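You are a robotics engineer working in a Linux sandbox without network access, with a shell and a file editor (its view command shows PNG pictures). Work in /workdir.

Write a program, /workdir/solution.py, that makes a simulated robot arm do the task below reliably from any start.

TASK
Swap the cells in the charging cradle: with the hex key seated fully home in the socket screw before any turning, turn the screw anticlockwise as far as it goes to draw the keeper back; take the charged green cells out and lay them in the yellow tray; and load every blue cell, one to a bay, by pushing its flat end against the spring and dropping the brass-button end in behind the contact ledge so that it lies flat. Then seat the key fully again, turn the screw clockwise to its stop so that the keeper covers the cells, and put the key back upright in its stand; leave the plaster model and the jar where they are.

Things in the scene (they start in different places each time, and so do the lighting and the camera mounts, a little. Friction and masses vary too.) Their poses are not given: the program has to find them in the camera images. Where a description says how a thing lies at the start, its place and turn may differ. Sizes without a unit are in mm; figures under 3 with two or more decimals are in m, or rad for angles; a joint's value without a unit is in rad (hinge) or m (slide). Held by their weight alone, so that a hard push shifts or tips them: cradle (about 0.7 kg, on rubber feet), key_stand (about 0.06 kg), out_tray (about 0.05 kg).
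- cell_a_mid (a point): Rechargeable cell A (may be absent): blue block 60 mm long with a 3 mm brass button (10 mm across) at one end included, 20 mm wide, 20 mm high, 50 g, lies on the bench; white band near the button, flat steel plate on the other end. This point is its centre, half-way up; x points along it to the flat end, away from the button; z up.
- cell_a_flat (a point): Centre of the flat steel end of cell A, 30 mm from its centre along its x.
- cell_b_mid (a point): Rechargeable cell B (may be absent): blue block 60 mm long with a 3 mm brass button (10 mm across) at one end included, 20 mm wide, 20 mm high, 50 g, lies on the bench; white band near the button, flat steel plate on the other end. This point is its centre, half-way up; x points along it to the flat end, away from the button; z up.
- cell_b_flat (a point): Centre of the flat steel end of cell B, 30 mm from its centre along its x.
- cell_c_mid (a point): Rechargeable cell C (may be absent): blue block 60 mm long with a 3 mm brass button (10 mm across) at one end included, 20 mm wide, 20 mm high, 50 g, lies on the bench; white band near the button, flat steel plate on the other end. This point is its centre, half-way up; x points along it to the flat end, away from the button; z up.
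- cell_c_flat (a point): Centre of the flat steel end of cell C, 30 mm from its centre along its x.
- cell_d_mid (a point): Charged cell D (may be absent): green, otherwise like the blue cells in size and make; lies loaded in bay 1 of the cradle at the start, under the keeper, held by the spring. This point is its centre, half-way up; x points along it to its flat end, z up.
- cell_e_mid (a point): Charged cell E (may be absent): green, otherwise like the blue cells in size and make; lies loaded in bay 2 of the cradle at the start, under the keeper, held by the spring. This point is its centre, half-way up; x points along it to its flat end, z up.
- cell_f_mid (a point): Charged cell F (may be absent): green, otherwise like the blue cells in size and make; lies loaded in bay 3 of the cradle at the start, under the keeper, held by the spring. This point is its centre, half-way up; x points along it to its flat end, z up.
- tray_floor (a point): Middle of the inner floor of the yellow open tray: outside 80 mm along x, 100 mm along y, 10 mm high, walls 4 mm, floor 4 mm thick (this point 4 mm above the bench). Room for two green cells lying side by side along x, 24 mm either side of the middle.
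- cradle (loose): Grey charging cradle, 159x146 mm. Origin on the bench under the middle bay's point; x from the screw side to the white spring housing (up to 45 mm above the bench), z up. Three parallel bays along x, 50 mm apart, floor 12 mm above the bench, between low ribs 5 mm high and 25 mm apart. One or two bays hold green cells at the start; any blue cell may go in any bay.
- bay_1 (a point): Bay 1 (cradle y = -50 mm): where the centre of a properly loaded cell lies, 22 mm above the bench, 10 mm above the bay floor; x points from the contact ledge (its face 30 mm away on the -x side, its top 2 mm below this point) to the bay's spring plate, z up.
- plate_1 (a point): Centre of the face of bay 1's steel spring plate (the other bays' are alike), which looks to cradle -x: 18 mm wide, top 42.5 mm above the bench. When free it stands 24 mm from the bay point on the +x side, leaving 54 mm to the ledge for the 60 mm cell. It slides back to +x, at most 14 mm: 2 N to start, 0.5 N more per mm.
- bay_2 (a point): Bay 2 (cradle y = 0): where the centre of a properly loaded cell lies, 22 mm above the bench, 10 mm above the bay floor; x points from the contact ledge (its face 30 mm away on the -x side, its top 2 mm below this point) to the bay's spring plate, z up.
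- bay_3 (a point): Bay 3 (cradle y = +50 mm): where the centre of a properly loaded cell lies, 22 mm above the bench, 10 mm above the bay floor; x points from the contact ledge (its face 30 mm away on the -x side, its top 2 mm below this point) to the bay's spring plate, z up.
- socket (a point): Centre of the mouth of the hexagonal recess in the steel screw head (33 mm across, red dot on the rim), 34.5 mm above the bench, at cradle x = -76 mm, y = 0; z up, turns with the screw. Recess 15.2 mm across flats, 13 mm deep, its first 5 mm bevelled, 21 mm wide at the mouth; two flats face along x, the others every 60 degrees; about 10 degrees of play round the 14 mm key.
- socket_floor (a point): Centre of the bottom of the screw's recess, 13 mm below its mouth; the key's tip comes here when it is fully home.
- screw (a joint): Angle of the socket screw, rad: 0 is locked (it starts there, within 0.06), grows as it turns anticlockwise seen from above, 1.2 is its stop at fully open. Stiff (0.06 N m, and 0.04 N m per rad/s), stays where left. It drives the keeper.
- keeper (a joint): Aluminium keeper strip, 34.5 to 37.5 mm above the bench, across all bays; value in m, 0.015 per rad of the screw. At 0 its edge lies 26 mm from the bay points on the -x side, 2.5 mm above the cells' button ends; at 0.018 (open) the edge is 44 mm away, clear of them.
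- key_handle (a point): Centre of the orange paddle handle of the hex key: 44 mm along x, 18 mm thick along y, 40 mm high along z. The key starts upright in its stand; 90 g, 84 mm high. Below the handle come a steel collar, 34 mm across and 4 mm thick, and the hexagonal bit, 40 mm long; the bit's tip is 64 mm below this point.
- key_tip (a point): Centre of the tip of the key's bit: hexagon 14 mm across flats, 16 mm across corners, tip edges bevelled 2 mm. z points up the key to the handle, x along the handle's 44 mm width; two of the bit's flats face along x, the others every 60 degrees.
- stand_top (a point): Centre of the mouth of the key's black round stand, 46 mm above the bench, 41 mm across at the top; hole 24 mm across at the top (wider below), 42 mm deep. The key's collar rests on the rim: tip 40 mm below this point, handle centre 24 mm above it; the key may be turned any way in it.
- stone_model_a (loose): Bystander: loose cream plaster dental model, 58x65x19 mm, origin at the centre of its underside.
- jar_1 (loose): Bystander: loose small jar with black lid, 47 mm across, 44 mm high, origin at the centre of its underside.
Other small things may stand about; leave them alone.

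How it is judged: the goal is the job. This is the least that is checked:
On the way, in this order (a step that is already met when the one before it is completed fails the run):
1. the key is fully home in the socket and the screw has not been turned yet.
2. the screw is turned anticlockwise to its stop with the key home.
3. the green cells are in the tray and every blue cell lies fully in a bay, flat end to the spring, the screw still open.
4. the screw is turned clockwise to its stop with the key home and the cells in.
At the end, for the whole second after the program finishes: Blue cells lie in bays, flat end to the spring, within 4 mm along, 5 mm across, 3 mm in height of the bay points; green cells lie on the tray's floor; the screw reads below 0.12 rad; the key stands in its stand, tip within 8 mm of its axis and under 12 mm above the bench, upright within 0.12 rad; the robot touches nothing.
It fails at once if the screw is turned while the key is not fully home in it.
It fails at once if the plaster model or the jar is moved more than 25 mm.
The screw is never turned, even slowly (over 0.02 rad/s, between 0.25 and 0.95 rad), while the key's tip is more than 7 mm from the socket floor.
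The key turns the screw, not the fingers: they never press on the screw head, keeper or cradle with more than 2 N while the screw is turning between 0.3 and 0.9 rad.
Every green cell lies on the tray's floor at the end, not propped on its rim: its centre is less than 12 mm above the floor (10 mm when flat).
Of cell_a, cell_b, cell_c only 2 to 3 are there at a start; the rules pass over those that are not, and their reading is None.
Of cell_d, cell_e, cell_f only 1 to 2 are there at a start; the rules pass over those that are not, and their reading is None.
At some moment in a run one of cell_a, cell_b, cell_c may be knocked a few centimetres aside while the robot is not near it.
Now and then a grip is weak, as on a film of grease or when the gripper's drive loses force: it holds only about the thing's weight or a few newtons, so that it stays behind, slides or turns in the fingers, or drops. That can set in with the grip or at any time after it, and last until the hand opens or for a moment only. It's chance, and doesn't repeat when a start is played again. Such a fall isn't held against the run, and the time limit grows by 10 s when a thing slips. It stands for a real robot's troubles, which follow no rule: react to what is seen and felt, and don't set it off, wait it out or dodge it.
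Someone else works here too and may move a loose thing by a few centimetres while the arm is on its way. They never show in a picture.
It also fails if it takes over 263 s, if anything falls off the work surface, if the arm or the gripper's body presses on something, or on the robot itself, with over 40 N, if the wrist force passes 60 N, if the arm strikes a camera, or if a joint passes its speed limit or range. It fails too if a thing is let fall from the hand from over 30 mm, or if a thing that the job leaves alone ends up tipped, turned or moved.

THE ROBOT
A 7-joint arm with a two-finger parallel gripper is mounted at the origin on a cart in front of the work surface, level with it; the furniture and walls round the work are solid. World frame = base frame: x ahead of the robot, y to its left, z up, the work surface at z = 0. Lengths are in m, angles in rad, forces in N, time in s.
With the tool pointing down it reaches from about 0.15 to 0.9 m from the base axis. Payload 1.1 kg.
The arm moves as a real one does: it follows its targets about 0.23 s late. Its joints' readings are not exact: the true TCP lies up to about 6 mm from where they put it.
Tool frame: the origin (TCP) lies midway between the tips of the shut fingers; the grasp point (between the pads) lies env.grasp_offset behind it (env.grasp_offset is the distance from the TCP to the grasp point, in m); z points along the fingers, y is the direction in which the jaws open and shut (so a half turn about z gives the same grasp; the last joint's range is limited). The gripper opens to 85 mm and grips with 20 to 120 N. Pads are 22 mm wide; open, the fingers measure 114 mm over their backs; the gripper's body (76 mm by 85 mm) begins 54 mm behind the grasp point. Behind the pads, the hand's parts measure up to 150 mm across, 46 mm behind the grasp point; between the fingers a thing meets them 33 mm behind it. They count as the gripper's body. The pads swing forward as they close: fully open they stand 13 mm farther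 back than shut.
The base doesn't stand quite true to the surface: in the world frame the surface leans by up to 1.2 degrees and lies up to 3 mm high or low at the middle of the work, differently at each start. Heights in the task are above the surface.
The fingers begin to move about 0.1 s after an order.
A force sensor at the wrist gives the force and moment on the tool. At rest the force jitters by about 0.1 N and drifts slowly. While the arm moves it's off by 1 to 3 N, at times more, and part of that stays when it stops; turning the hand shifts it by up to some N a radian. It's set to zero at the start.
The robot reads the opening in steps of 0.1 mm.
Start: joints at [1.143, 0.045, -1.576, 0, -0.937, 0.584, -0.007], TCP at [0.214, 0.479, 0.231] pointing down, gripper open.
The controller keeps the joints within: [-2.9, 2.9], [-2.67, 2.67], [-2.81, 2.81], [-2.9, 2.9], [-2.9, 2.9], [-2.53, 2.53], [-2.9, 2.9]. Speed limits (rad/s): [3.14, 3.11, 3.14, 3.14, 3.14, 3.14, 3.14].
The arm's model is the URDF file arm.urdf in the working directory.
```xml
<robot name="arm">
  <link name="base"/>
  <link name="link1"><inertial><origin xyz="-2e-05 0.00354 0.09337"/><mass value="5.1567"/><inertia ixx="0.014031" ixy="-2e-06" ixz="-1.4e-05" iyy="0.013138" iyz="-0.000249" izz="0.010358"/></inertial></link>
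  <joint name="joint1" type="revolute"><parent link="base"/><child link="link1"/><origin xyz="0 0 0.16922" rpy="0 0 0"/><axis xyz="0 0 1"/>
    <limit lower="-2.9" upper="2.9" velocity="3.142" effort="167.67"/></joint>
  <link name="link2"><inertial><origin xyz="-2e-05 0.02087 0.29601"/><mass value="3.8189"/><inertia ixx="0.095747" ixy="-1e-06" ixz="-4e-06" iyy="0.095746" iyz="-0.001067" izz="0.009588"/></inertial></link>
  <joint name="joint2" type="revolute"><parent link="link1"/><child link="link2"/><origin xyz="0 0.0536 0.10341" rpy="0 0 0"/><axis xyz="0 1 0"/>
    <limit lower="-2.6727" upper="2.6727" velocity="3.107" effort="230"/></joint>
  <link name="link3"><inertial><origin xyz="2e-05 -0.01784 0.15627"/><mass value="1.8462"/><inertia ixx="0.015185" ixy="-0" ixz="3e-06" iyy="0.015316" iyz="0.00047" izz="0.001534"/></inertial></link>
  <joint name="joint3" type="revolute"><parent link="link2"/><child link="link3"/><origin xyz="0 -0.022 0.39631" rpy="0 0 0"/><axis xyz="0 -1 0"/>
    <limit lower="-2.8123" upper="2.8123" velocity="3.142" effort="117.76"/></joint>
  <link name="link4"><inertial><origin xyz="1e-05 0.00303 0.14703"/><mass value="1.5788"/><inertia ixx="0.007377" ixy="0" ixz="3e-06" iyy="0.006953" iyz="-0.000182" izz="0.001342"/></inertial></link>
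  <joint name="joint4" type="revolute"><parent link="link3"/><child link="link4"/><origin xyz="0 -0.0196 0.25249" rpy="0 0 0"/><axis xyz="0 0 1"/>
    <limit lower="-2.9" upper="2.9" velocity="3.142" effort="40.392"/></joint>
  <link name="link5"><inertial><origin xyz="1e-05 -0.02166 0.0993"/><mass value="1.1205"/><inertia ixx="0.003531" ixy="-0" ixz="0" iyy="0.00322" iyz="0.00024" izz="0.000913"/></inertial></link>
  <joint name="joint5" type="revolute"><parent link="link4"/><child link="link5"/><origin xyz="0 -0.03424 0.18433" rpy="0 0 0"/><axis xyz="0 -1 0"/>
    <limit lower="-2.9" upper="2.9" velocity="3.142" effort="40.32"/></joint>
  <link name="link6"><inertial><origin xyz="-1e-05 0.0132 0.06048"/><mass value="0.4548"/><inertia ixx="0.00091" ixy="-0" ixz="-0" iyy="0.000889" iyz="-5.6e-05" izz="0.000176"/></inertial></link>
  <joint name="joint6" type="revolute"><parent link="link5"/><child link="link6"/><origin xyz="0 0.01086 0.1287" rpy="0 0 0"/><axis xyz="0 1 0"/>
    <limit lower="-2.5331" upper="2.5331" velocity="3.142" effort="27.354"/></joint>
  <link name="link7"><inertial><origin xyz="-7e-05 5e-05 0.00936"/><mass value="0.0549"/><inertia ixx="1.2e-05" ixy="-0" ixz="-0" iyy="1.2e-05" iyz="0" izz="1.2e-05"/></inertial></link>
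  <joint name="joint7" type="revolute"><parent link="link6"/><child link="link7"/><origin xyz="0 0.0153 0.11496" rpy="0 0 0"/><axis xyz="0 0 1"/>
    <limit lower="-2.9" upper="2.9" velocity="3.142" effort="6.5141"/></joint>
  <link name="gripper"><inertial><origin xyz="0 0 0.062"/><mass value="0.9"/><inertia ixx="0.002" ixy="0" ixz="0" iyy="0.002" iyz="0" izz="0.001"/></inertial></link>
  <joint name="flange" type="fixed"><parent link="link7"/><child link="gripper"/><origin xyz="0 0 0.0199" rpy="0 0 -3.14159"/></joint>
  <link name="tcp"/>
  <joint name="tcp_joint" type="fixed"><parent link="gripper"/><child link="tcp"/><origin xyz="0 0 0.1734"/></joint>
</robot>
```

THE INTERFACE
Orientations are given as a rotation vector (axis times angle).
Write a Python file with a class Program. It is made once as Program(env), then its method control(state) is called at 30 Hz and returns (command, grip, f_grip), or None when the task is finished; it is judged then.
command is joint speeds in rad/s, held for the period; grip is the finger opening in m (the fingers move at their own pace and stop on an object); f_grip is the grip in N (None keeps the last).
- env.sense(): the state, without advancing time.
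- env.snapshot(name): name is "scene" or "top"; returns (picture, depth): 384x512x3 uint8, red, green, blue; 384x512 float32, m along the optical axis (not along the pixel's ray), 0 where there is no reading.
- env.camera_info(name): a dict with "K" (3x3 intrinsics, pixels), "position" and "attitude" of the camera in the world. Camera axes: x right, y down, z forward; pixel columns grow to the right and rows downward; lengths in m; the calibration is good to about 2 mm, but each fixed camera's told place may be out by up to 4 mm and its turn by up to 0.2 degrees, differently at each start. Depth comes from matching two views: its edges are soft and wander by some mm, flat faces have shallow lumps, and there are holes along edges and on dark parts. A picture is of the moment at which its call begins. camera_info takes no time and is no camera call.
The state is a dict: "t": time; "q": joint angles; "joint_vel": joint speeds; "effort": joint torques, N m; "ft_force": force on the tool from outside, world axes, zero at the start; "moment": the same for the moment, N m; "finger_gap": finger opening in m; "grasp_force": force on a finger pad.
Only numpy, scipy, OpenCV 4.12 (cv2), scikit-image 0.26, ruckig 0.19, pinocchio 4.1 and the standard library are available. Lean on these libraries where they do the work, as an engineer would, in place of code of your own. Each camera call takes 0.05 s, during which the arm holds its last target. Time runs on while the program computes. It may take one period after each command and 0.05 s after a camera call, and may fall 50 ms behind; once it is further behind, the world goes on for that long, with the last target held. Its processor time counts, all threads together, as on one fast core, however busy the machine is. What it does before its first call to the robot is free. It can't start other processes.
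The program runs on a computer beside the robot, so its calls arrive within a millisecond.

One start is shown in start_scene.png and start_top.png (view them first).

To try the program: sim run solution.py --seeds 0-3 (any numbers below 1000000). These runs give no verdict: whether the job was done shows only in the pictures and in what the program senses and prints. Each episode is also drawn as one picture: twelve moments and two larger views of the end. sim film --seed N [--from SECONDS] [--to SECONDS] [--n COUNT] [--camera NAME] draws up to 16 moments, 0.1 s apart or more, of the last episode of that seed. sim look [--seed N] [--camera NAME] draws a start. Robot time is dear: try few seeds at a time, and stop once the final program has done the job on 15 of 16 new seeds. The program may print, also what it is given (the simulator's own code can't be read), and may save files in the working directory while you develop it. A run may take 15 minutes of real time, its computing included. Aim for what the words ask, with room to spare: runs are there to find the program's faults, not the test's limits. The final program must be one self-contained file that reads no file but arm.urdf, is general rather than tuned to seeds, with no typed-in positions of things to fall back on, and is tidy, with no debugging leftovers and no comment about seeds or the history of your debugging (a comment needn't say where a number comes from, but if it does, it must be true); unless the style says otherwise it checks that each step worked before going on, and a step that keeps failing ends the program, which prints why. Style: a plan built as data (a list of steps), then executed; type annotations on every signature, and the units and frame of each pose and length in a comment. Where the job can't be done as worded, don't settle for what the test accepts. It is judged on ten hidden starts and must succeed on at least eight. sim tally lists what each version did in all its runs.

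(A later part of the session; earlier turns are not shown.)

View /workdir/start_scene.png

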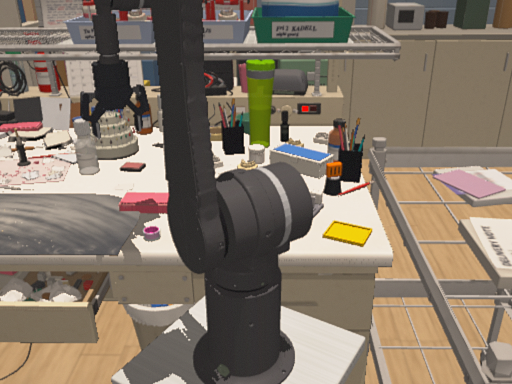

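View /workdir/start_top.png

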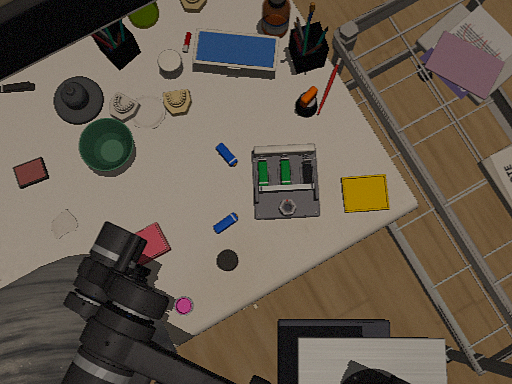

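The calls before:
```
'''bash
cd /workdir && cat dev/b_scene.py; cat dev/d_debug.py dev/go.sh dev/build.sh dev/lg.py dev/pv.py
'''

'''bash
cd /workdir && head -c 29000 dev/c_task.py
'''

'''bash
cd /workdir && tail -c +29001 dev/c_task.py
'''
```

```text

# --------------------------------------------------------------------------------------- scene

@dataclass
class Scene:
    """What was last seen of the work."""
    picture: Picture
    cradle: Array
    screw: float  # rad
    tray: Optional[Array] = None
    stand: Optional[Array] = None
    key: Optional[Array] = None
    cells: dict[str, list[Array]] = field(default_factory=dict)  # poses, by colour
    heights: Array = field(default_factory=lambda: np.zeros(PLAN_SHAPE))  # plan view, m

    @property
    def socket(self) -> Array:
        """Pose of the socket's floor, unturned."""
        return offset(self.cradle, x=SOCKET_X, z=SOCKET_FLOOR)

    def bay(self, index: int) -> Array:
        """Pose of a properly loaded cell."""
        return offset(self.cradle, y=BAY_Y[index], z=BAY_FLOOR + CELL_WIDTH / 2)

    def floor(self, p: Array) -> float:
        """Height (m) of the surface under a pose."""
        x, y, _ = to_inner(self.cradle, p[:3])
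        if -98 * MM < x < 61 * MM and abs(y) < 73 * MM:
            return BAY_FLOOR
        in_tray = self.tray is not None and (abs(to_inner(self.tray, p[:3])[:2]) < (40 * MM, 50 * MM)).all()
        return TRAY_FLOOR if in_tray else 0.0

    def is_loaded(self, cell: Array) -> bool:
        """Whether a cell lies in a bay, behind the ledge and flat end to the spring."""
        places = [to_inner(self.bay(i), cell[:3]) for i in range(3)]
        # With its button up on the ledge it would lie 3 mm short.
        fits = any(-1.5 * MM < x < 4 * MM and abs(y) < 4 * MM for x, y, _ in places)
        return fits and abs(wrap(cell[YAW] - self.cradle[YAW])) < .12

    def is_in_tray(self, cell: Array) -> bool:
        """Whether a cell lies wholly inside the tray's walls."""
        corners = to_outer(cell, box((-28, 28), (-9, 9), (0, 0), "").corners)
        return self.tray is not None and (abs(to_inner(self.tray, corners)[:, :2]) < (36 * MM, 46 * MM)).all()

    def key_is_stowed(self) -> bool:
        return self.key is not None and self.stand is not None and apart(self.key, self.stand) < 6 * MM

    def free_bays(self) -> list[int]:
        """The bays with no cell in or across them."""
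        cells = [c for group in self.cells.values() for c in group]
        points = np.vstack([to_outer(c, np.linspace((-.03, 0, 0), (.03, 0, 0), 7)) for c in cells] or [[0, 0, 0]])
        return [i for i in range(3) if not (abs(to_inner(self.bay(i), points)[:, :2]) < (.04, .035)).all(1).any()]

    def map_heights(self) -> None:
        """Fill in heights: from the models for the known things, from the depth image for the rest."""
        solids = placed(self.cradle, cradle_model(self.screw)
                        + [box((24, 45), (y - 9, y + 9), (12, 43), "") for y in (-50, 0, 50)])
        for p, model in [(self.tray, TRAY), (self.stand, STAND), (self.key, KEY),
                         *[(c, cell_model(colour)) for colour, group in self.cells.items() for c in group]]:
            solids += [] if p is None else placed(p, model)
        picture = self.picture
        others = ~picture.bare() & ~grown(picture.camera.outline(solids), 5) & ~picture.hidden
        points = picture.points[others & (picture.points[..., Z] > 12 * MM)]
        index = np.round((points[:, :2] - PLAN_ORIGIN) / GRID).astype(int)
        inside = ((index >= 0) & (index < PLAN_SHAPE)).all(1)
        self.heights = np.zeros(PLAN_SHAPE, np.float32)
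        np.maximum.at(self.heights, tuple(index[inside].T), points[inside, Z])
        for solid in sorted(solids, key=lambda s: s.corners[:, Z].max()):
            ring = np.round((solid.corners[:, :2] - PLAN_ORIGIN)[:, ::-1] / GRID * 16).astype(np.int32)
            cv2.fillConvexPoly(self.heights, cv2.convexHull(ring), float(solid.corners[:, Z].max()), shift=4)

    def tops(self) -> Array:
        """Points (m) on the tops of all things."""
        raised = self.heights > 0
        return np.c_[PLAN_XY[raised], self.heights[raised]]

    def highest_between(self, a: Array, b: Array) -> float:
        """Height (m) of the tallest thing within 60 mm of the way from pose a to pose b."""
        tops, way = self.tops(), b[:2] - a[:2]
        share = np.clip((tops[:, :2] - a[:2]) @ way / (way @ way + 1e-9), 0, 1)
        near = np.linalg.norm(tops[:, :2] - a[:2] - share[:, None] * way, axis=1) < 60 * MM
        return float(tops[near, Z].max(initial=0))

    def free_spot(self, near: Array, radius: float) -> Array:
        """A pose on the bench with radius (m) of bare bench round it, close to near, far from the edge."""
        picture = self.picture
        clutter = cv2.morphologyEx((~picture.bare()).astype(np.uint8), cv2.MORPH_OPEN, disc(2))
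        bare = (picture.plan(clutter == 0, 0) > .5) & (self.heights == 0)
        room = cv2.distanceTransform(bare.astype(np.uint8), cv2.DIST_L2, 5) * GRID
        void = cv2.morphologyEx((picture.points[..., Z] < -.05).astype(np.uint8), cv2.MORPH_OPEN, disc(2))
        to_edge = cv2.distanceTransform((picture.plan(void, 0) < .5).astype(np.uint8), cv2.DIST_L2, 5) * GRID
        cost = (np.linalg.norm(PLAN_XY - near[:2], axis=-1) + 20 * np.maximum(radius - room, 0)
                + 3 * np.maximum(2 * radius - to_edge, 0))
        return pose(*plan_to_bench(np.unravel_index(np.argmin(cost), PLAN_SHAPE)))


def hand_clearance(hand: Array, opening: float, tops: Array) -> float:
    """The least gap (m) between the points tops and the hand at this pose and opening (m), or above it."""
    x, y, z = to_inner(hand, tops).T / MM
    half = opening / MM / 2
    # Half-width in x, inner and outer y, and lower z of the hand's parts, mm.
    parts = [(11, half, half + 14.5, 0), (16, 0, half + 30, 42), (20, 0, 75, 60), (38, 0, 43, 73)]
    gaps = [np.max([abs(x) - a, inner - abs(y), abs(y) - outer, low - z], axis=0) for a, inner, outer, low in parts]
    return float(np.min(gaps, initial=np.inf)) * MM


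# ----------------------------------------------------------------------------------------- arm

TOOL_FLIP = np.diag([1., -1., -1.])  # hand frame to the URDF's tool frame
SENSOR_TO_TCP = 0.1734  # m
LAG = 0.23  # s
JOINT_SPEED = 2.4  # rad/s
WRIST_RANGE = 2.83  # rad, of the last joint
GIVE = 0.55 * MM  # m per N by which the target gives way to a side force
BUMP_FORCE = 14.0  # N; more than this on a free move is a collision
# Limits of free moves for each element of a pose: per s, per s^2 and per s^3.
SPEED = np.array([.4, .4, .3, 1.8, 1., 1.])
ACCELERATION = np.array([1.4, 1.4, 1.4, 5., 3., 3.])
JERK = 8 * ACCELERATION


class Arm:
    """Moves and senses in the bench frame. Its actions are generators that yield one command a period."""

    def __init__(self, camera: Camera, state: dict[str, Any]) -> None:
        self.model = pin.buildModelFromUrdf("arm.urdf")
        self.data = self.model.createData()
        self.tcp = self.model.getFrameId("tcp")
        self.bench_turn, self.bench_origin = camera.bench_turn, camera.bench_origin
        self.shift = np.zeros(3)  # m, from where the joints put the TCP to where it really is
        self.wrenches: deque[Array] = deque(maxlen=5)
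        self.zero = np.zeros(6)
        self.sense(state)
        self.q = np.array(state["q"])  # joint targets, rad
        self.posture = self.q[5]  # rad; the spare degree of freedom keeps joint 6 near this
        self.target = self.actual()
        self.opening = float(state["finger_gap"])  # m
        self.grip_force = 40.0  # N
        self.sink = 0.0  # m, of the target below a contact that is being pressed on
        self.felt = np.zeros(3)  # N, the force at a probe's last contact
        self.load: Optional[Load] = None

    def sense(self, state: dict[str, Any]) -> None:
        self.state = state
        self.wrenches.append(np.r_[state["ft_force"], state["moment"]])

    @property
    def gap(self) -> float:
        """Between the pads, m."""
        return float(self.state["finger_gap"])

    def forward(self, q: Array) -> tuple[Array, Array]:
        """Position (m) and rotation matrix of the hand at joint angles q, rad."""
        pin.framesForwardKinematics(self.model, self.data, q)
        tool = self.data.oMf[self.tcp]
        return (self.bench_turn.T @ (tool.translation - self.bench_origin) + self.shift,
                self.bench_turn.T @ tool.rotation @ TOOL_FLIP)

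    def actual(self) -> Array:
        """The hand's pose by the joints' readings."""
        position, turn = self.forward(np.array(self.state["q"]))
        lean, yaw, tilt = Rotation.from_matrix(turn).as_euler("yzx")
        if hasattr(self, "target"):
            lean, yaw, tilt = self.target[[LEAN, YAW, TILT]]
            yaw += pin.log3(turn @ rotation(self.target).T)[Z]
        return pose(*position, yaw, lean, tilt)

    def load_position(self) -> Array:
        """Where the load's origin is, m."""
        return to_outer(self.actual(), self.load.grip[:3])

    def correct(self, error: Array) -> None:
        """Take note that the TCP is further by error (x, y, z; m) than it was thought to be."""
        self.shift = self.shift + error
        self.target = self.target + pose(*error)

    def reachable_yaw(self, hand: Array, period: float) -> float:
        """The yaw (rad) nearest to that of the pose hand, up to whole periods, that the wrist can reach."""
        bearing = np.arctan2(hand[Y], hand[X])
        return bearing + float(np.clip(wrap(hand[YAW] - bearing, period), -WRIST_RANGE, WRIST_RANGE))

    def tare(self) -> None:
        self.zero = np.mean(self.wrenches, axis=0)

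    def force(self) -> Array:
        """Force (N) on the upright hand or its load since the tare.

        The level part is worked out from the moment, which is much less noisy than the force.
        """
        wrench = self.wrenches[-1] - self.zero
        lever = SENSOR_TO_TCP - (self.load.grip[Z] if self.load else 0)
        return np.array([-wrench[4] / lever, wrench[3] / lever, wrench[2]])

    def twist(self) -> float:
        """Moment (N m) about the vertical since the tare."""
        return float(self.wrenches[-1][5] - self.zero[5])

    def step(self, goal: Array) -> Action:
        """One period towards the pose goal."""
        q, turn = self.q.copy(), rotation(goal)
        for first in (True, False, False):
            position, now = self.forward(q)
            error = np.r_[self.bench_turn @ (goal[:3] - position), self.bench_turn @ pin.log3(turn @ now.T)]
            jacobian = pin.computeFrameJacobian(self.model, self.data, q, self.tcp, pin.LOCAL_WORLD_ALIGNED)
            drift = np.zeros(7)
            if first:  # only on fast moves, so that no joint creeps during fine work
                drift[5] = min(20 * np.linalg.norm(error) ** 2 / .01, .2) * (self.posture - q[5])
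            q += drift + np.linalg.lstsq(jacobian, error - jacobian @ drift, rcond=1e-3)[0]
        speeds = (np.clip(q, self.model.lowerPositionLimit + .03, self.model.upperPositionLimit - .03) - self.q) / DT
        speeds /= max(1, abs(speeds).max() / JOINT_SPEED)
        self.q, self.target = self.q + speeds * DT, goal.copy()
        yield speeds, self.opening, self.grip_force
        if self.load and self.gap < self.load.width - 6 * MM:
            self.load = None
            raise Fault("the load slipped out of the fingers")

    def wait(self, duration: float) -> Action:
        for _ in range(round(duration / DT)):
            yield from self.step(self.target)

    def settle(self) -> Action:
        """Wait until the arm has caught up with its targets and stands still."""
        for i in range(45):
            yield from self.step(self.target)
            if i > 3 and abs(self.state["joint_vel"]).max() < .012 and abs(self.state["q"] - self.q).max() < .004:
                break

    def move(self, goal: Array, pace: float = 1.0, limit: float = BUMP_FORCE) -> Action:
        """A straight free move to the pose goal at a share, pace, of full speed; limit is in N."""
        start, way = self.target.copy(), goal - self.target
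        if abs(way).max() < 1e-5:
            return
        request, path = InputParameter(1), Trajectory(1)
        request.current_position, request.target_position = [0.], [1.]
        request.max_velocity, request.max_acceleration, request.max_jerk = (
            [float(min(pace * np.min(limits / (abs(way) + 1e-9)), 1e3))] for limits in (SPEED, ACCELERATION, JERK))
        Ruckig(1).calculate(request, path)
        rest = np.mean(self.wrenches, axis=0)[:3]
        for t in np.arange(DT, path.duration + DT, DT):
            yield from self.step(start + way * path.at_time(min(t, path.duration))[0][0])
            if min(np.linalg.norm(self.wrenches[i][:3] - rest) for i in (-1, -2)) > limit \
                    and np.linalg.norm(self.wrenches[-1][:3]) > limit:
                yield from self.recoil(start, 3 * MM)
                raise Fault("the hand bumped into something")

    def recoil(self, towards: Array, distance: float) -> Action:
        """Stop pushing at once, and come to rest distance (m) back towards the pose towards."""
        here, pushing = self.actual(), self.target[:3] - towards[:3]
        back = -pushing / (np.linalg.norm(pushing) + 1e-9)
        lead = back @ (here[:3] - self.target[:3])
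        rest = self.target + pose(*(back * (lead + distance)))
        for _ in range(3):  # overshoot for a moment, which makes up for the arm's lag
            yield from self.step(rest + pose(*(back * np.clip(lead, 0, 6 * MM))))
        yield from self.step(rest)

    def yielding(self) -> Array:
        """The level change of pose, for one period, that makes the hand give way to a side force."""
        aside = self.force()[:2]
        if np.hypot(*aside) < .6:
            return pose()
        return pose(*(self.actual()[:2] + GIVE * aside - self.target[:2]) * DT / LAG)

    def pressing(self, hand: Array, force: float) -> Array:
        """The pose hand, at which the load just rests on something, raised or sunk to press with force, N."""
        sink = np.clip(.25 * (force - self.force()[Z]), -3.5, 2.5) * MM
        self.sink += .25 * (sink - self.sink)
        return hand - pose(z=self.sink)

    def probe(self, goal: Array, speed: float, felt: Callable[[Array], bool], back: float = 0.0,
              give_way: bool = False) -> Action:
        """Move straight to the pose goal at speed (m/s) until felt(force), yielding sideways if give_way.

        Returns the hand's pose at the contact, after drawing back by back (m), or None without one.
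        """
        way = goal - self.target
        count = max(1, round(np.linalg.norm(way[:3]) / speed / DT))
        for i in range(count + round(1.5 * LAG / DT)):
            yield from self.step(self.target + (i < count) * way / count + give_way * self.yielding())
            if felt(self.force()):
                contact, self.felt, self.sink = self.actual(), self.force(), -back
                yield from self.recoil(self.target - way, back)
                return contact
        return None

    def lower(self, z: float, speed: float, force: float = 3.0, back: float = 0.0) -> Action:
        """Probe straight down to TCP height z (m) at speed (m/s) until pushed up or aside by force, N."""
        goal = self.target.copy()
        goal[Z] = z
        return (yield from self.probe(goal, speed, lambda f: f[Z] > force or np.hypot(*f[:2]) > force, back))

    def rise(self, z: float, pace: float = 1.0) -> Action:
        """Move straight up to at least TCP height z, m."""
        yield from self.move(self.target + pose(z=max(z - self.target[Z], 0)), pace)

    def fingers(self, opening: float) -> Action:
        """Order an opening (m) and wait until the fingers have stopped."""
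        self.opening, self.load = opening, None
        yield from self.wait(.2)
        for _ in range(30):
            before = self.gap
            yield from self.wait(2 * DT)
            if abs(self.gap - before) < .25 * MM:
                break

    def grasp(self, load: Load) -> Action:
        self.grip_force = load.force
        yield from self.fingers(0.0)
        DEBUG("grasp", self.gap * 1e3, self.state["grasp_force"], self.force())
        if abs(self.gap - load.width) > 3 * MM:
            gap = self.gap
            yield from self.fingers(gap + 8 * MM)
            raise Fault(f"the fingers shut to {gap / MM:.0f} mm on a thing {load.width / MM:.0f} mm wide")
        self.load = load



import pickle, time, os
np.set_printoptions(precision=3, suppress=True, linewidth=200)
_P = {}
def _f(x):
    if isinstance(x, (str, bool)) or x is None: return str(x)
    try: return str(np.round(np.asarray(x, float), 4).tolist())
    except Exception: return str(x)
QUIET = ('blue', 'green')
def DEBUG(*a):
    line = '        %.1f ' % _P['p'].arm.state['t'] + ' '.join(_f(x) for x in a)
    _P['lines'].append(line)
def DEBUG_TURN(left, arm): pass
_Base = Program
class Program(_Base):
    def __init__(self, env):
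        super().__init__(env); _P['p'] = self; _P['lines'] = []; self.log = []; self.pics = []
        self.name = 'dev/runs/%d' % (time.time() * 1000); print(self.name)
    def report(self, text):
        super().report(text); _P['lines'].append('%.1f %s' % (self.arm.state['t'], text))
        open(self.name + '.txt', 'w').write('\n'.join(_P['lines']) + '\n')
    def look(self):
        p = yield from super().look()
        a = self.arm
        self.pics.append(dict(t=a.state['t'], rgb=p.rgb.astype('f2'), points=p.points.astype('f2'), hidden=p.hidden, hand=self.seen_hand(), gap=a.gap,
                              load=None if a.load is None else (a.load.colour, a.load.grip.copy()), cradle=self.scene.cradle.copy() if hasattr(self, 'scene') else None))
        return p
    def control(self, s):
        a = self.arm
        c = super().control(s)
        self.log.append(np.r_[s['t'], a.target, a.forward(np.array(s['q']))[0], s['ft_force'], s['moment'], s['finger_gap'], s['grasp_force'], s['q'], a.force(), a.twist()])
        if c is None or (s['t'] > 258 and not hasattr(self, 'saved')):
            self.saved = 1
            cam = {k: v for k, v in vars(self.camera).items() if k != 'env'}
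            pickle.dump(dict(log=np.array(self.log), pics=self.pics, cam=cam), open(self.name + '.pkl', 'wb'))
        return c
cd /workdir; sh dev/build.sh; mkdir -p dev/old; mv dev/runs/* dev/old/ 2>/dev/null
sim run ${2:-dev/dbg.py} --seeds $1 > dev/last.log; cat dev/last.log
cd /workdir; mkdir -p dev/runs
cat dev/a_vision.py dev/b_scene.py dev/c_task.py dev/d_debug.py > dev/dbg.py
exec(open('dev/lib.py').read())
d=load(sys.argv[1] if len(sys.argv[1])>3 else int(sys.argv[1]));t0,t1=float(sys.argv[2]),float(sys.argv[3]);k=int(sys.argv[4])
L=d['log'];L=L[(L[:,0]>=t0)&(L[:,0]<=t1)][::k]
print('t | target xyz yaw | actual xyz | q7 | F lat(moment), Fz | twist | raw F | gap grip')
for r in L: print('%6.2f | %6.1f %6.1f %5.1f %6.3f | %6.1f %6.1f %5.1f | %6.3f | %5.1f %5.1f %5.1f | %6.3f | %5.1f %5.1f %5.1f | %4.1f %2.0f'%(r[0],*r[1:4]*1e3,r[4],*r[7:10]*1e3,r[24],*r[25:29],*r[10:13],r[16]*1e3,r[17]))
exec(open('dev/lib.py').read())
d=load(sys.argv[1] if len(sys.argv[1])>3 else int(sys.argv[1]));t0,t1=float(sys.argv[2]),float(sys.argv[3]); f=float(sys.argv[4]) if len(sys.argv)>4 else 4
ims=[]
for p in d['pics']:
    if t0<=p['t']<=t1:
        h=p['hand'];S=[]
        if p['load']: L=Load(*p['load']);S=placed(h,placed(L.grip,L.solids)+finger_model(p['gap'],1))
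        ims.append(overlay(p['pic'],S,h[:3] if h[TILT] else p['cradle'][:3] if p['cradle'] is not None else (.5,.2,0),620,f if h[TILT] else 2.6,'%.1f'%p['t']))
sheet(ims,3)
```

```text

# ---------------------------------------------------------------------------------------- task

SHOW_ANGLE = 0.9  # rad; tipped this far away from the camera's ray, the hand shows its fingers
KEY_GRIP = pose(z=-50 * MM)  # the key's tip in the hand frame
FINGERTIP_RISE = 8 * MM  # above a cell's underside, which keeps the fingertips off a bay's ribs
FEEL_SPEED, TOUCH_SPEED = 0.022, 0.009  # m/s, where a contact is possible and where it is expected
LOAD_SLOPE = 0.24  # rad, flat end down, at which a cell goes into a bay
LOAD_FORCE = 12.0  # N, presses a cell on the bay's floor while it pushes the spring
SEAT_FORCE = 5.0  # N, presses the key home while it turns
STOP_RISE = 0.022  # N m more than the running torque shows that the screw is at its stop
ATTEMPTS = 5


@dataclass
class Step:
    name: str
    act: Callable[[], Action]
    done: Callable[[], bool]  # judged from what was last seen and felt


class Program:
    def __init__(self, env: Any) -> None:
        cv2.setNumThreads(1)
        self.camera = Camera(env)
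        self.arm = Arm(self.camera, env.sense())
        self.scene: Scene
        self.counts = {"blue": 0, "green": 0}
        self.calibrated = False
        self.show_error = np.zeros(3)  # m, from where the arm puts the tilted hand to where it is seen
        self.felt_stop = SCREW_SHUT  # rad, the stop that the screw was last turned against
        self.commands = self.run()

    def control(self, state: dict[str, Any]) -> Optional[Command]:
        self.arm.sense(state)
        return next(self.commands, None)

    # The plan and its execution.

    def plan(self) -> list[Step]:
        greens, blues = (range(1, self.counts[colour] + 1) for colour in ("green", "blue"))
        return [
            Step("match the arm to the camera", self.calibrate, lambda: self.calibrated),
            Step("open the keeper", partial(self.work_screw, SCREW_OPEN), partial(self.screw_is_at, SCREW_OPEN)),
            *[Step(f"lay green cell {n} in the tray", self.unload_cell, partial(self.has_unloaded, n)) for n in greens],
            *[Step(f"load blue cell {n}", self.load_cell, partial(self.has_loaded, n)) for n in blues],
            Step("shut the keeper", partial(self.work_screw, SCREW_SHUT), partial(self.screw_is_at, SCREW_SHUT)),
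        ]

    def run(self) -> Action:
        try:
            yield from self.first_look()
            for step in self.plan():
                yield from self.execute(step)
            self.report("finished")
        except Fault as fault:
            self.report(f"stopped: {fault}")
        yield from self.arm.settle()

    def execute(self, step: Step) -> Action:
        why = ""
        for _ in range(ATTEMPTS):
            if step.done():
                break
            self.report(step.name)
            try:
                yield from step.act()
                why = "the look afterwards does not show it done"
            except Fault as fault:
                why = str(fault)
                self.report(f"  {why}")
            yield from self.stand_back()
        if not step.done():
            raise Fault(f"could not {step.name} in {ATTEMPTS} attempts; last: {why}")

    def report(self, text: str) -> None:
        print(f"{self.arm.state['t']:6.1f} s  {text}")

    def screw_is_at(self, stop: float) -> bool:
        return self.felt_stop == stop and abs(self.scene.screw - stop) < .12 and self.scene.key_is_stowed()

    def has_unloaded(self, count: int) -> bool:
        return sum(map(self.scene.is_in_tray, self.scene.cells["green"])) >= count

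    def has_loaded(self, count: int) -> bool:
        return sum(map(self.scene.is_loaded, self.scene.cells["blue"])) >= count

    # Looking.

    def seen_hand(self) -> Array:
        """The pose at which the camera sees the hand."""
        return self.arm.actual() + pose(*self.show_error)

    def look(self) -> Action:
        """Take a picture once the arm stands still."""
        yield from self.arm.settle()
        gap, load = self.arm.gap, self.arm.load
        hand = finger_model(gap, -1) + finger_model(gap, 1) + GRIPPER_BODY
        return self.camera.picture(placed(self.seen_hand(), hand + (placed(load.grip, load.solids) if load else [])))

    def show_pose(self, hand: Array) -> Array:
        """The pose hand, tilted so that the camera sees the fingers and their load."""
        ray = hand[:3] - self.camera.position
        return hand + pose(tilt=SHOW_ANGLE + np.arctan2(ray[Y], -ray[Z]))

    def park_pose(self) -> Array:
        """Straight under the camera, where the arm hides nothing that lies further out."""
        return pose(*self.camera.position[:2], .12, yaw=.5)

    def first_look(self) -> Action:
        self.arm.opening = 0.0
        yield from self.arm.move(self.park_pose() + pose(z=.05))
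        picture = yield from self.look()
        cradle, screw, score = fit_cradle(picture, search_cradle(picture, np.arange(36) * np.pi / 18), [SCREW_SHUT])
        if score < .45:
            raise Fault("the cradle is not to be seen")
        cradle[YAW] = wrap(cradle[YAW])
        self.scene = Scene(picture, cradle, screw)
        self.survey(picture)
        self.counts = {colour: len(cells) for colour, cells in self.scene.cells.items()}
        if not (all(self.counts.values()) and self.scene.key is not None and self.scene.tray is not None):
            raise Fault(f"the cells ({self.counts}), the key or the tray are not to be seen")

    def track_cradle(self, picture: Picture, partly_hidden: bool = False) -> None:
        """Bring the cradle's pose up to date, searching for it if it is not where it was."""
        scene = self.scene
        screws = [scene.screw] if partly_hidden else np.linspace(SCREW_SHUT, SCREW_OPEN, 5)
        cradle, screw, score = fit_cradle(picture, scene.cradle, screws)
        DEBUG("cradle", to_inner(scene.cradle, cradle[:3])[:2] * 1e3, cradle[YAW] - scene.cradle[YAW], screw, score)
        if score < .6 or apart(cradle, scene.cradle) > 3 * MM:
            guess = search_cradle(picture, scene.cradle[YAW] + np.linspace(-.6, .6, 9))
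            cradle, screw, score = max((cradle, screw, score), fit_cradle(picture, guess, screws), key=lambda f: f[2])
            DEBUG("cradle again", to_inner(scene.cradle, cradle[:3])[:2] * 1e3, cradle[YAW] - scene.cradle[YAW], screw, score)
        if score < .3:
            raise Fault("the cradle is not to be seen")
        if not partly_hidden:
            scene.cradle, scene.screw = cradle, screw
        elif apart(cradle, scene.cradle) > 3 * MM or abs(cradle[YAW] - scene.cradle[YAW]) > .04:
            self.report("  the cradle has been moved")
            scene.cradle = cradle

    def survey(self, picture: Picture) -> None:
        """Find everything anew in a picture taken from the park pose."""
        scene = self.scene
        scene.picture = picture
        self.track_cradle(picture)
        scene.tray = find_tray(picture)
        scene.cells = {colour: find_cells(picture, colour, scene.floor) for colour in self.counts}
        scene.key = find_upright_key(picture, STOWED_TIP)
        if scene.key is not None and apart(scene.key, scene.socket) < 25 * MM:
            scene.key = find_upright_key(picture, SOCKET_FLOOR)
        near = scene.key if scene.stand is None else scene.stand
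        if near is not None:
            stand = find_stand(picture, near, scene.key)
            scene.stand = scene.stand if stand is None else stand
        scene.map_heights()
        DEBUG("survey", [to_inner(scene.cradle, c[:3])[:2] * 1e3 for g in scene.cells.values() for c in g if scene.floor(c) == BAY_FLOOR],
              [to_inner(scene.tray, c[:3])[:2] * 1e3 for g in scene.cells.values() for c in g if scene.floor(c) == TRAY_FLOOR])

    def check_grip(self, picture: Picture) -> bool:
        """Measure how the load sits in the tilted hand; False if that cannot be made out."""
        load = self.arm.load
        others = [s for c in self.scene.cells.get(load.colour, []) for s in placed(c, load.solids)]
        grip = find_grip(picture, self.seen_hand(), load, grown(self.camera.outline(others), 2))
        if grip is not None:
            load.grip = grip
        return grip is not None

    # Getting about.

    def travel(self, goal: Array) -> Action:
        """Go to the hand pose goal over the top of whatever is on the way."""
        arm = self.arm
        hang = 12 * MM if arm.load is None or not arm.load.is_key else -arm.load.grip[Z] + 15 * MM
        z = self.scene.highest_between(arm.target, goal) + hang + 18 * MM
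        yield from arm.rise(z)
        yield from arm.move(goal + pose(z=max(z - goal[Z], 0)))
        yield from arm.move(goal)

    def stand_back(self) -> Action:
        """Put away whatever is in the hand, clear the camera's view and survey the work."""
        arm = self.arm
        for _ in range(ATTEMPTS):
            try:
                if arm.load:
                    yield from self.stow_key() if arm.load.is_key else self.set_cell_down()
                yield from arm.rise(arm.target[Z] + 10 * MM, .5)
                yield from self.travel(self.park_pose())
                self.survey((yield from self.look()))
                return
            except Fault as fault:
                why = str(fault)
                self.report(f"  {why}")
        raise Fault(f"could not clear the hand and the view; last: {why}")

    def calibrate(self) -> Action:
        """Find the arm's error: in height by touching the bench, across by showing the fingertips."""
        arm = self.arm
        spot = self.scene.free_spot(self.scene.socket, 42 * MM)
        yield from self.travel(spot + pose(z=50 * MM))
        yield from arm.fingers(0.0)
        yield from arm.move(spot + pose(z=20 * MM))
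        yield from arm.settle()
        arm.tare()
        contact = yield from arm.lower(-18 * MM, 1.3 * TOUCH_SPEED, 2.5, 2 * MM)
        if contact is None:
            raise Fault("no bench was felt")
        arm.correct(np.array([0, 0, -contact[Z]]))
        # Held on the camera's ray to the spot, the fingertips are seen against bare bench.
        show = self.show_pose(pose(*(spot[:3] + (self.camera.position - spot[:3]) * .09 / self.camera.position[Z])))
        yield from arm.rise(show[Z])
        yield from self.travel(show)
        error = find_fingertips((yield from self.look()), arm.actual())
        if error is None:
            raise Fault("the fingertips are not to be seen")
        arm.correct(np.append(error, 0))
        DEBUG("shift", spot, arm.shift * 1e3)
        self.calibrated = True

    # The key and the screw.

    def work_screw(self, stop: float) -> Action:
        """Fetch the key, seat it and turn the screw against a stop (rad); standing back stows the key."""
        yield from self.fetch_key()
        if self.felt_stop == stop and abs(self.scene.screw - stop) < .12:
            return
        flats = self.scene.cradle[YAW] + self.scene.screw
        yield from self.seat_key(wrap(flats, np.pi / 3, self.scene.cradle[YAW] + (.1 if stop == SCREW_OPEN else .6)))
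        stopped = yield from self.turn_screw(stop)
        yield from self.withdraw_key()
        if not stopped:
            raise Fault("the screw's stop was not felt where it should be")

    def fetch_key(self) -> Action:
        arm, scene = self.arm, self.scene
        if scene.key is None:
            raise Fault("the key is not to be seen")
        key = scene.key.copy()
        key[YAW] = arm.reachable_yaw(key, np.pi)
        arm.opening = 50 * MM
        yield from self.travel(pose(key[X] - 10 * MM, key[Y] - 80 * MM, key[Z] + .115, key[YAW], tilt=.25))
        again = find_upright_key((yield from self.look()), key[Z])
        if again is None:
            raise Fault("the key is no longer to be seen")
        if apart(again, key) > 4 * MM:
            self.report("  the key has been moved")
            key = pose(*again[:3], arm.reachable_yaw(again, np.pi))
            scene.stand = pose(*key[:2]) if key[Z] == STOWED_TIP else scene.stand
        load = Load("orange", KEY_GRIP.copy())
        hand = load.hand_for(key)
        yield from arm.move(hand + pose(z=55 * MM))
        yield from arm.move(hand + pose(z=40 * MM))
        yield from arm.settle()
        arm.tare()
        if (yield from arm.lower(hand[Z], FEEL_SPEED, back=3 * MM)) is not None:
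            raise Fault("the fingers met something on their way to the key")
        yield from arm.grasp(load)
        load.grip[Z] = key[Z] - arm.actual()[Z]
        scene.key = None
        yield from arm.move(arm.target + pose(z=60 * MM), .5)
        scene.map_heights()

    def seat_key(self, yaw: float) -> Action:
        """Put the key fully home in the socket, its handle at yaw, rad."""
        arm, scene = self.arm, self.scene
        turned = yaw - scene.cradle[YAW]
        yield from self.travel(self.show_pose(pose(*scene.socket[:2], .125, yaw)))
        picture = yield from self.look()
        load = arm.load
        if not self.check_grip(picture) or abs(load.grip[LEAN]) > .05 or abs(load.grip[X]) > 8 * MM \
                or abs(load.grip[Z] - KEY_GRIP[Z]) > 8 * MM:
            raise Fault("the key sits badly in the fingers")
        self.track_cradle(picture, partly_hidden=True)
        home = load.hand_for(offset(scene.socket, yaw=turned))
        depth = SOCKET_MOUTH - SOCKET_FLOOR
        yield from arm.move(home + pose(z=depth + 25 * MM))
        yield from arm.move(home + pose(z=depth + 10 * MM), .5)
        yield from arm.settle()
        arm.tare()
        ring = [pose(5 * MM * np.cos(a), 5 * MM * np.sin(a)) for a in np.arange(6) * np.pi / 3]
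        for _ in range(10):
            contact = yield from arm.probe(pose(*arm.target[:2], home[Z] - 5 * MM, *home[YAW:]), TOUCH_SPEED,
                                           lambda force: force[Z] > 5, back=MM, give_way=True)
            if contact is None:
                break
            short, aside = contact[Z] - home[Z], arm.felt[:2]
            DEBUG("peck", (contact - home)[:3] * 1e3, arm.felt)
            if short < 3.5 * MM:
                return
            if short < depth and np.hypot(*aside) > 1:  # on the bevel: go the way that it pushes
                yield from arm.move(arm.target + pose(*(aside / np.hypot(*aside) * MM)))
            elif ring:  # on the rim: try beside it
                yield from arm.rise(home[Z] + depth + 4 * MM, .3)
                yield from arm.move(home + ring.pop() + pose(z=depth + 4 * MM), .3)
            yield from arm.wait(LAG)
        yield from arm.rise(home[Z] + depth + 10 * MM, .1)
        raise Fault("the key does not go home")

    def twist_key(self, angle: float, floor: float) -> Action:
        """One period of turning the seated key by angle (rad) about its own axis.

        The hand gives way to side forces, and presses the key lightly on the socket's floor, which
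        it met at TCP height floor, m.
        """
        arm = self.arm
        key = pose(*to_outer(arm.target, arm.load.grip[:3]), arm.target[YAW] + angle) + arm.yielding()
        hand = arm.load.hand_for(key)
        hand[Z] = floor
        yield from arm.step(arm.pressing(hand, SEAT_FORCE))

    def turn_screw(self, stop: float) -> Action:
        """Turn the seated key until the screw meets the stop (rad), then slacken it; True if the stop was felt.

        The flats carry less than twice the screw's friction before the key rides over them and
        wedges, so the stop is told by a small rise of the torque, and the travel past it is bounded.
        """
        arm, scene = self.arm, self.scene
        load, sign, floor = arm.load, 1 if stop == SCREW_OPEN else -1, arm.actual()[Z]
        square = arm.target[YAW] + stop - scene.screw  # rad, yaw of a key square in the screw at its stop
        self.felt_stop = None
        speed = 0.0  # rad/s
        running: list[float] = []  # N m, torques while the screw turns slowly and freely
        recent: deque[float] = deque(maxlen=5)
        while (left := sign * (square - arm.actual()[YAW]) + SOCKET_PLAY) > -.14:
            speed = min(speed + 1.5 * DT, .5 if left > .4 else .2)
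            yield from self.twist_key(sign * speed * DT, floor)
            recent.append(-sign * arm.twist())
            if .08 < left < .25:
                running.append(recent[-1])
            if left < .08 and np.mean(recent) > max(np.mean(running or [0]), .055) + STOP_RISE:
                self.felt_stop = scene.screw = stop
                break
            if np.mean(recent) > .25:
                break
            if arm.gap > load.width + MM:
                self.report("  the key is turning in the fingers; gripping again")
                yield from arm.fingers(arm.gap + 4 * MM)
                yield from arm.grasp(load)
                speed = 0.0
        DEBUG("stop", left, np.mean(running or [0]), np.mean(recent), (arm.load_position() - scene.socket[:3]) * 1e3)
        slack = arm.actual()[YAW] - sign * (SOCKET_PLAY - min(left, 0))
        while sign * (arm.target[YAW] - slack) > 0:
            yield from self.twist_key(-sign * .4 * DT, floor)
        for _ in range(round(1.5 * LAG / DT)):
            yield from self.twist_key(0, floor)
        DEBUG("socket error", (scene.socket[:2] - arm.load_position()[:2]) * 1e3, arm.force(), arm.twist())
        # The seated key marks the socket exactly, which refines the arm's correction for the upright hand.
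        error = np.append(scene.socket[:2] - arm.load_position()[:2], 0)
        if self.felt_stop == stop and np.linalg.norm(error) < 5 * MM:
            arm.correct(.8 * error)
            self.show_error -= .8 * error
        return self.felt_stop == stop

    def withdraw_key(self) -> Action:
        """Lift the key out of the socket, giving way sideways so that it does not take the cradle along."""
        arm = self.arm
        yield from arm.probe(arm.target + pose(z=SOCKET_MOUTH - SOCKET_FLOOR + 4 * MM), FEEL_SPEED,
                             lambda force: force[Z] < -BUMP_FORCE, give_way=True)
        DEBUG("out", arm.force())

    def stow_key(self) -> Action:
        arm, scene = self.arm, self.scene
        yield from self.travel(self.show_pose(pose(scene.stand[X] - 40 * MM, scene.stand[Y] - 85 * MM, .125)))
        picture = yield from self.look()
        self.check_grip(picture)
        stand = find_stand(picture, scene.stand)
        if stand is None:
            raise Fault("the stand is not to be seen")
        DEBUG("stand moved", (stand - scene.stand)[:2] * 1e3)
        scene.stand = stand
        home = arm.load.hand_for(offset(stand, z=STOWED_TIP))
        rim = STAND_TOP - STOWED_TIP
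        yield from arm.move(home + pose(z=rim + 25 * MM))
        yield from arm.move(home + pose(z=rim + 8 * MM), .5)
        yield from arm.settle()
        arm.tare()
        contact = yield from arm.lower(home[Z] + 8 * MM, FEEL_SPEED, back=2 * MM)
        if contact is None:
            contact = yield from arm.lower(home[Z] - 8 * MM, TOUCH_SPEED)
        DEBUG("stow", None if contact is None else (contact - home)[:3] * 1e3)
        if contact is not None and contact[Z] > home[Z] + 8 * MM:
            yield from arm.rise(home[Z] + rim + 20 * MM, .5)
            raise Fault("the key does not go into the stand")
        yield from arm.fingers(45 * MM)
        yield from arm.rise(.11)

    # The cells.

    def choose_grip(self, cell: Array) -> tuple[Array, float]:
        """The grip (cell in the hand frame) and opening (m) that keep the hand clearest of other things."""
        tops = self.scene.tops()
        tops = tops[np.linalg.norm(tops[:, :2] - cell[:2], axis=1) < .13]
        tops = tops[~(abs(to_inner(cell, tops)) < (33 * MM, 13 * MM, 11 * MM)).all(1)]
        options = []
        for along, lean, opening in product((6, 0, 12, -8, -16, 20), (0, -.3, .3), (42, 34, 28)):
            hand = pose(along * MM, 0, FINGERTIP_RISE + 11 * MM * abs(lean) - CELL_WIDTH / 2, lean=lean)
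            grip = pose(*to_inner(hand, (0, 0, 0)), lean=-lean)
            room = min(hand_clearance(Load("", grip).hand_for(cell), opening * MM, tops), 6 * MM,
                       (opening * MM - CELL_WIDTH) / 2)
            cost = .05 * abs(along - 6) + 4 * abs(lean) - .01 * opening + (0 if 0 <= along <= 12 else 1.5)
            options.append((room / MM - cost, room, grip, opening * MM))
        _, room, grip, opening = max(options, key=lambda o: o[0])
        DEBUG("choose", room * 1e3, grip, opening)
        return grip, opening

    def pick_cell(self, colour: str, cell: Array) -> Action:
        arm, scene = self.arm, self.scene
        grip, opening = self.choose_grip(cell)
        load = Load(colour, grip)
        # Where the wrist's range falls a little short, the shutting fingers turn the cell the rest.
        hand = load.hand_for(pose(*cell[:3], arm.reachable_yaw(cell, 2 * np.pi)))
        in_cradle = scene.floor(cell) == BAY_FLOOR
        arm.opening = opening
        yield from self.travel(hand + pose(z=(CRADLE_TOP + 6 * MM - hand[Z] if in_cradle else 22 * MM)))
        yield from arm.settle()
        arm.tare()
        contact = yield from arm.lower(hand[Z], FEEL_SPEED, back=1.5 * MM)
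        if contact is not None and contact[Z] > hand[Z] + 5 * MM:
            raise Fault("the fingers met something on their way to the cell")
        yield from arm.grasp(load)
        load.grip[Z] -= arm.actual()[Z] - hand[Z]
        scene.cells[colour] = [c for c in scene.cells[colour] if c is not cell]
        if in_cradle:  # ease the button off the ledge, lift it over, and let the spring out
            along = pose(*rotation(scene.cradle)[:, X])
            yield from arm.move(arm.target + along * MM + pose(z=12 * MM), .15)
            if scene.is_loaded(cell):
                yield from arm.move(arm.target - along * 7 * MM, .3)
        yield from arm.rise(arm.target[Z] + 15 * MM, .5)
        scene.map_heights()

    def lay_cell(self, place: Array, slow_from: float) -> Action:
        """Lay the held cell at the pose place, feeling the way from slow_from (m) above it, and let go."""
        arm = self.arm
        hand = arm.load.hand_for(place)
        yield from self.travel(hand + pose(z=slow_from))
        yield from arm.settle()
        arm.tare()
        contact = yield from arm.lower(hand[Z] + 5 * MM, FEEL_SPEED, 2.5)
        if contact is None:
            contact = yield from arm.lower(hand[Z] - 7 * MM, TOUCH_SPEED, 2.5)
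        DEBUG("lay", None if contact is None else (contact - hand)[:3] * 1e3)
        yield from arm.fingers(29 * MM)

    def set_cell_down(self) -> Action:
        spot = self.scene.free_spot(self.arm.target, 55 * MM)
        yield from self.lay_cell(offset(spot, z=CELL_WIDTH / 2), 35 * MM)

    def unload_cell(self) -> Action:
        scene = self.scene
        waiting = [c for c in scene.cells["green"] if not scene.is_in_tray(c)]
        if not waiting or scene.tray is None:
            raise Fault("a green cell or the tray is not to be seen")
        laid = [to_inner(scene.tray, c[:3])[Y] for c in scene.cells["green"] if scene.is_in_tray(c)]
        side = -1 if not laid or laid[0] > 0 else 1
        place = offset(scene.tray, y=side * 23 * MM, z=TRAY_FLOOR + CELL_WIDTH / 2)
        yield from self.pick_cell("green", waiting[0])
        place[YAW] = wrap(place[YAW], np.pi, np.arctan2(place[Y], place[X]))
        yield from self.lay_cell(place, 25 * MM)

    def load_cell(self) -> Action:
        arm, scene = self.arm, self.scene
        waiting = [c for c in scene.cells["blue"] if not scene.is_loaded(c)]
        if not waiting:
            raise Fault("a blue cell is not to be seen")
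        yield from self.pick_cell("blue", min(waiting, key=lambda c: apart(c, scene.cradle)))
        if not scene.free_bays():
            raise Fault("no bay is free")
        index, load = scene.free_bays()[0], arm.load
        above = pose(*offset(scene.bay(index), x=-10 * MM)[:2], .09, scene.cradle[YAW], -load.grip[LEAN])
        yield from self.travel(self.show_pose(above))
        picture = yield from self.look()
        if not self.check_grip(picture):
            raise Fault("the cell is not to be seen in the fingers")
        tips = to_inner(load.grip, [(-11 * MM, 0, 0), (11 * MM, 0, 0)])  # cell frame, m
        if tips[:, Z].min() < -4 * MM or tips[:, Z].min() > 5 * MM or not -4 * MM < tips[:, X].mean() < 16 * MM \
                or abs(load.grip[LEAN]) > .4:
            raise Fault("the cell sits badly in the fingers")
        self.track_cradle(picture, partly_hidden=True)
        yield from self.push_home(scene.bay(index))

    def push_home(self, bay: Array) -> Action:
        """Push the held cell's flat end against the spring and drop its button in behind the ledge.

        The spring is stronger than the cradle's hold on the bench. So the cell goes in sloping and
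        presses its flat end on the bay's floor all the while, which weighs the cradle down.
        """
        arm = self.arm
        load = arm.load

        def hand_at(plate: float, slope: float, rise: float = 0.0) -> Array:
            """The flat end's upper edge at plate along the bay, its lower edge rise above the floor (m)."""
            cell = pose(*to_outer(bay, (plate - CELL_WIDTH * np.sin(slope), 0, rise - CELL_WIDTH / 2)), bay[YAW], slope)
            cell[:3] = to_outer(cell, (-CELL_LENGTH / 2, 0, CELL_WIDTH / 2))
            return load.hand_for(cell)

        start = hand_at(PLATE_X - 3 * MM, LOAD_SLOPE, 7 * MM)  # between plate and keeper, above the ribs
        yield from arm.move(start + pose(z=45 * MM))
        yield from arm.move(start + pose(z=30 * MM), .6)
        yield from arm.settle()
        arm.tare()
        if (yield from arm.lower(start[Z], FEEL_SPEED, back=2 * MM)) is not None:
            raise Fault("the cell met something above the bay")
        along = rotation(bay)[:, X]
        touch = yield from arm.probe(hand_at(PLATE_X + 7 * MM, LOAD_SLOPE, 7 * MM), TOUCH_SPEED,
                                     lambda force: force @ along < -1.2)
        if touch is None:
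            yield from arm.move(start)
            raise Fault("the spring plate was not felt")
        late = to_inner(bay, touch[:3])[X] - to_inner(bay, hand_at(PLATE_X, LOAD_SLOPE, 7 * MM)[:3])[X]
        DEBUG("plate", late * 1e3, arm.felt)
        bay = offset(bay, x=late)
        for aside in (0, 2.5 * MM, -2.5 * MM):
            rest = hand_at(PLATE_X, LOAD_SLOPE) + pose(*rotation(bay)[:, Y] * aside)
            yield from arm.move(rest + pose(z=7 * MM), .3)
            contact = yield from arm.probe(rest - pose(z=5 * MM), TOUCH_SPEED, lambda force: force[Z] > 4.5)
            DEBUG("floor", None if contact is None else (contact - rest)[:3] * 1e3, arm.felt)
            if contact is not None and contact[Z] < rest[Z] + 3.5 * MM:
                break
            yield from arm.rise(rest[Z] + 7 * MM, .3)
        else:
            yield from arm.move(start, .3)
            raise Fault("the bay's floor was not felt")
        bay = offset(bay, y=aside, z=contact[Z] - rest[Z])
        pushed = CELL_LENGTH / 2 + 3 * MM  # m along the bay; leaves the button clear of the ledge
        # The arm is soft sideways, so its target has to lead it until it is really there.
        lead, slope = PLATE_X - pushed, LOAD_SLOPE  # m, rad
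        for _ in range(round(7 / DT)):
            short = (hand_at(pushed, slope) - arm.actual())[:3] @ along
            lead = min(lead + np.clip(3.5 * short, -10 * MM, 16 * MM) * DT, 20 * MM)
            if short < 1.5 * MM:
                slope -= .2 * DT
            if slope < -.04:
                break
            yield from arm.step(arm.pressing(hand_at(pushed + lead, max(slope, 0)), LOAD_FORCE))
        else:
            yield from arm.move(hand_at(PLATE_X - 3 * MM, LOAD_SLOPE, 7 * MM), .2, np.inf)
            raise Fault("the cell does not push the spring back")
        DEBUG("loaded", (arm.actual() - hand_at(pushed, 0))[:3] * 1e3, lead * 1e3, arm.force())
        yield from arm.move(hand_at(pushed - 2 * MM, 0) + pose(z=MM), .3, np.inf)
        yield from arm.wait(LAG / 2)
        yield from arm.fingers(30 * MM)
```

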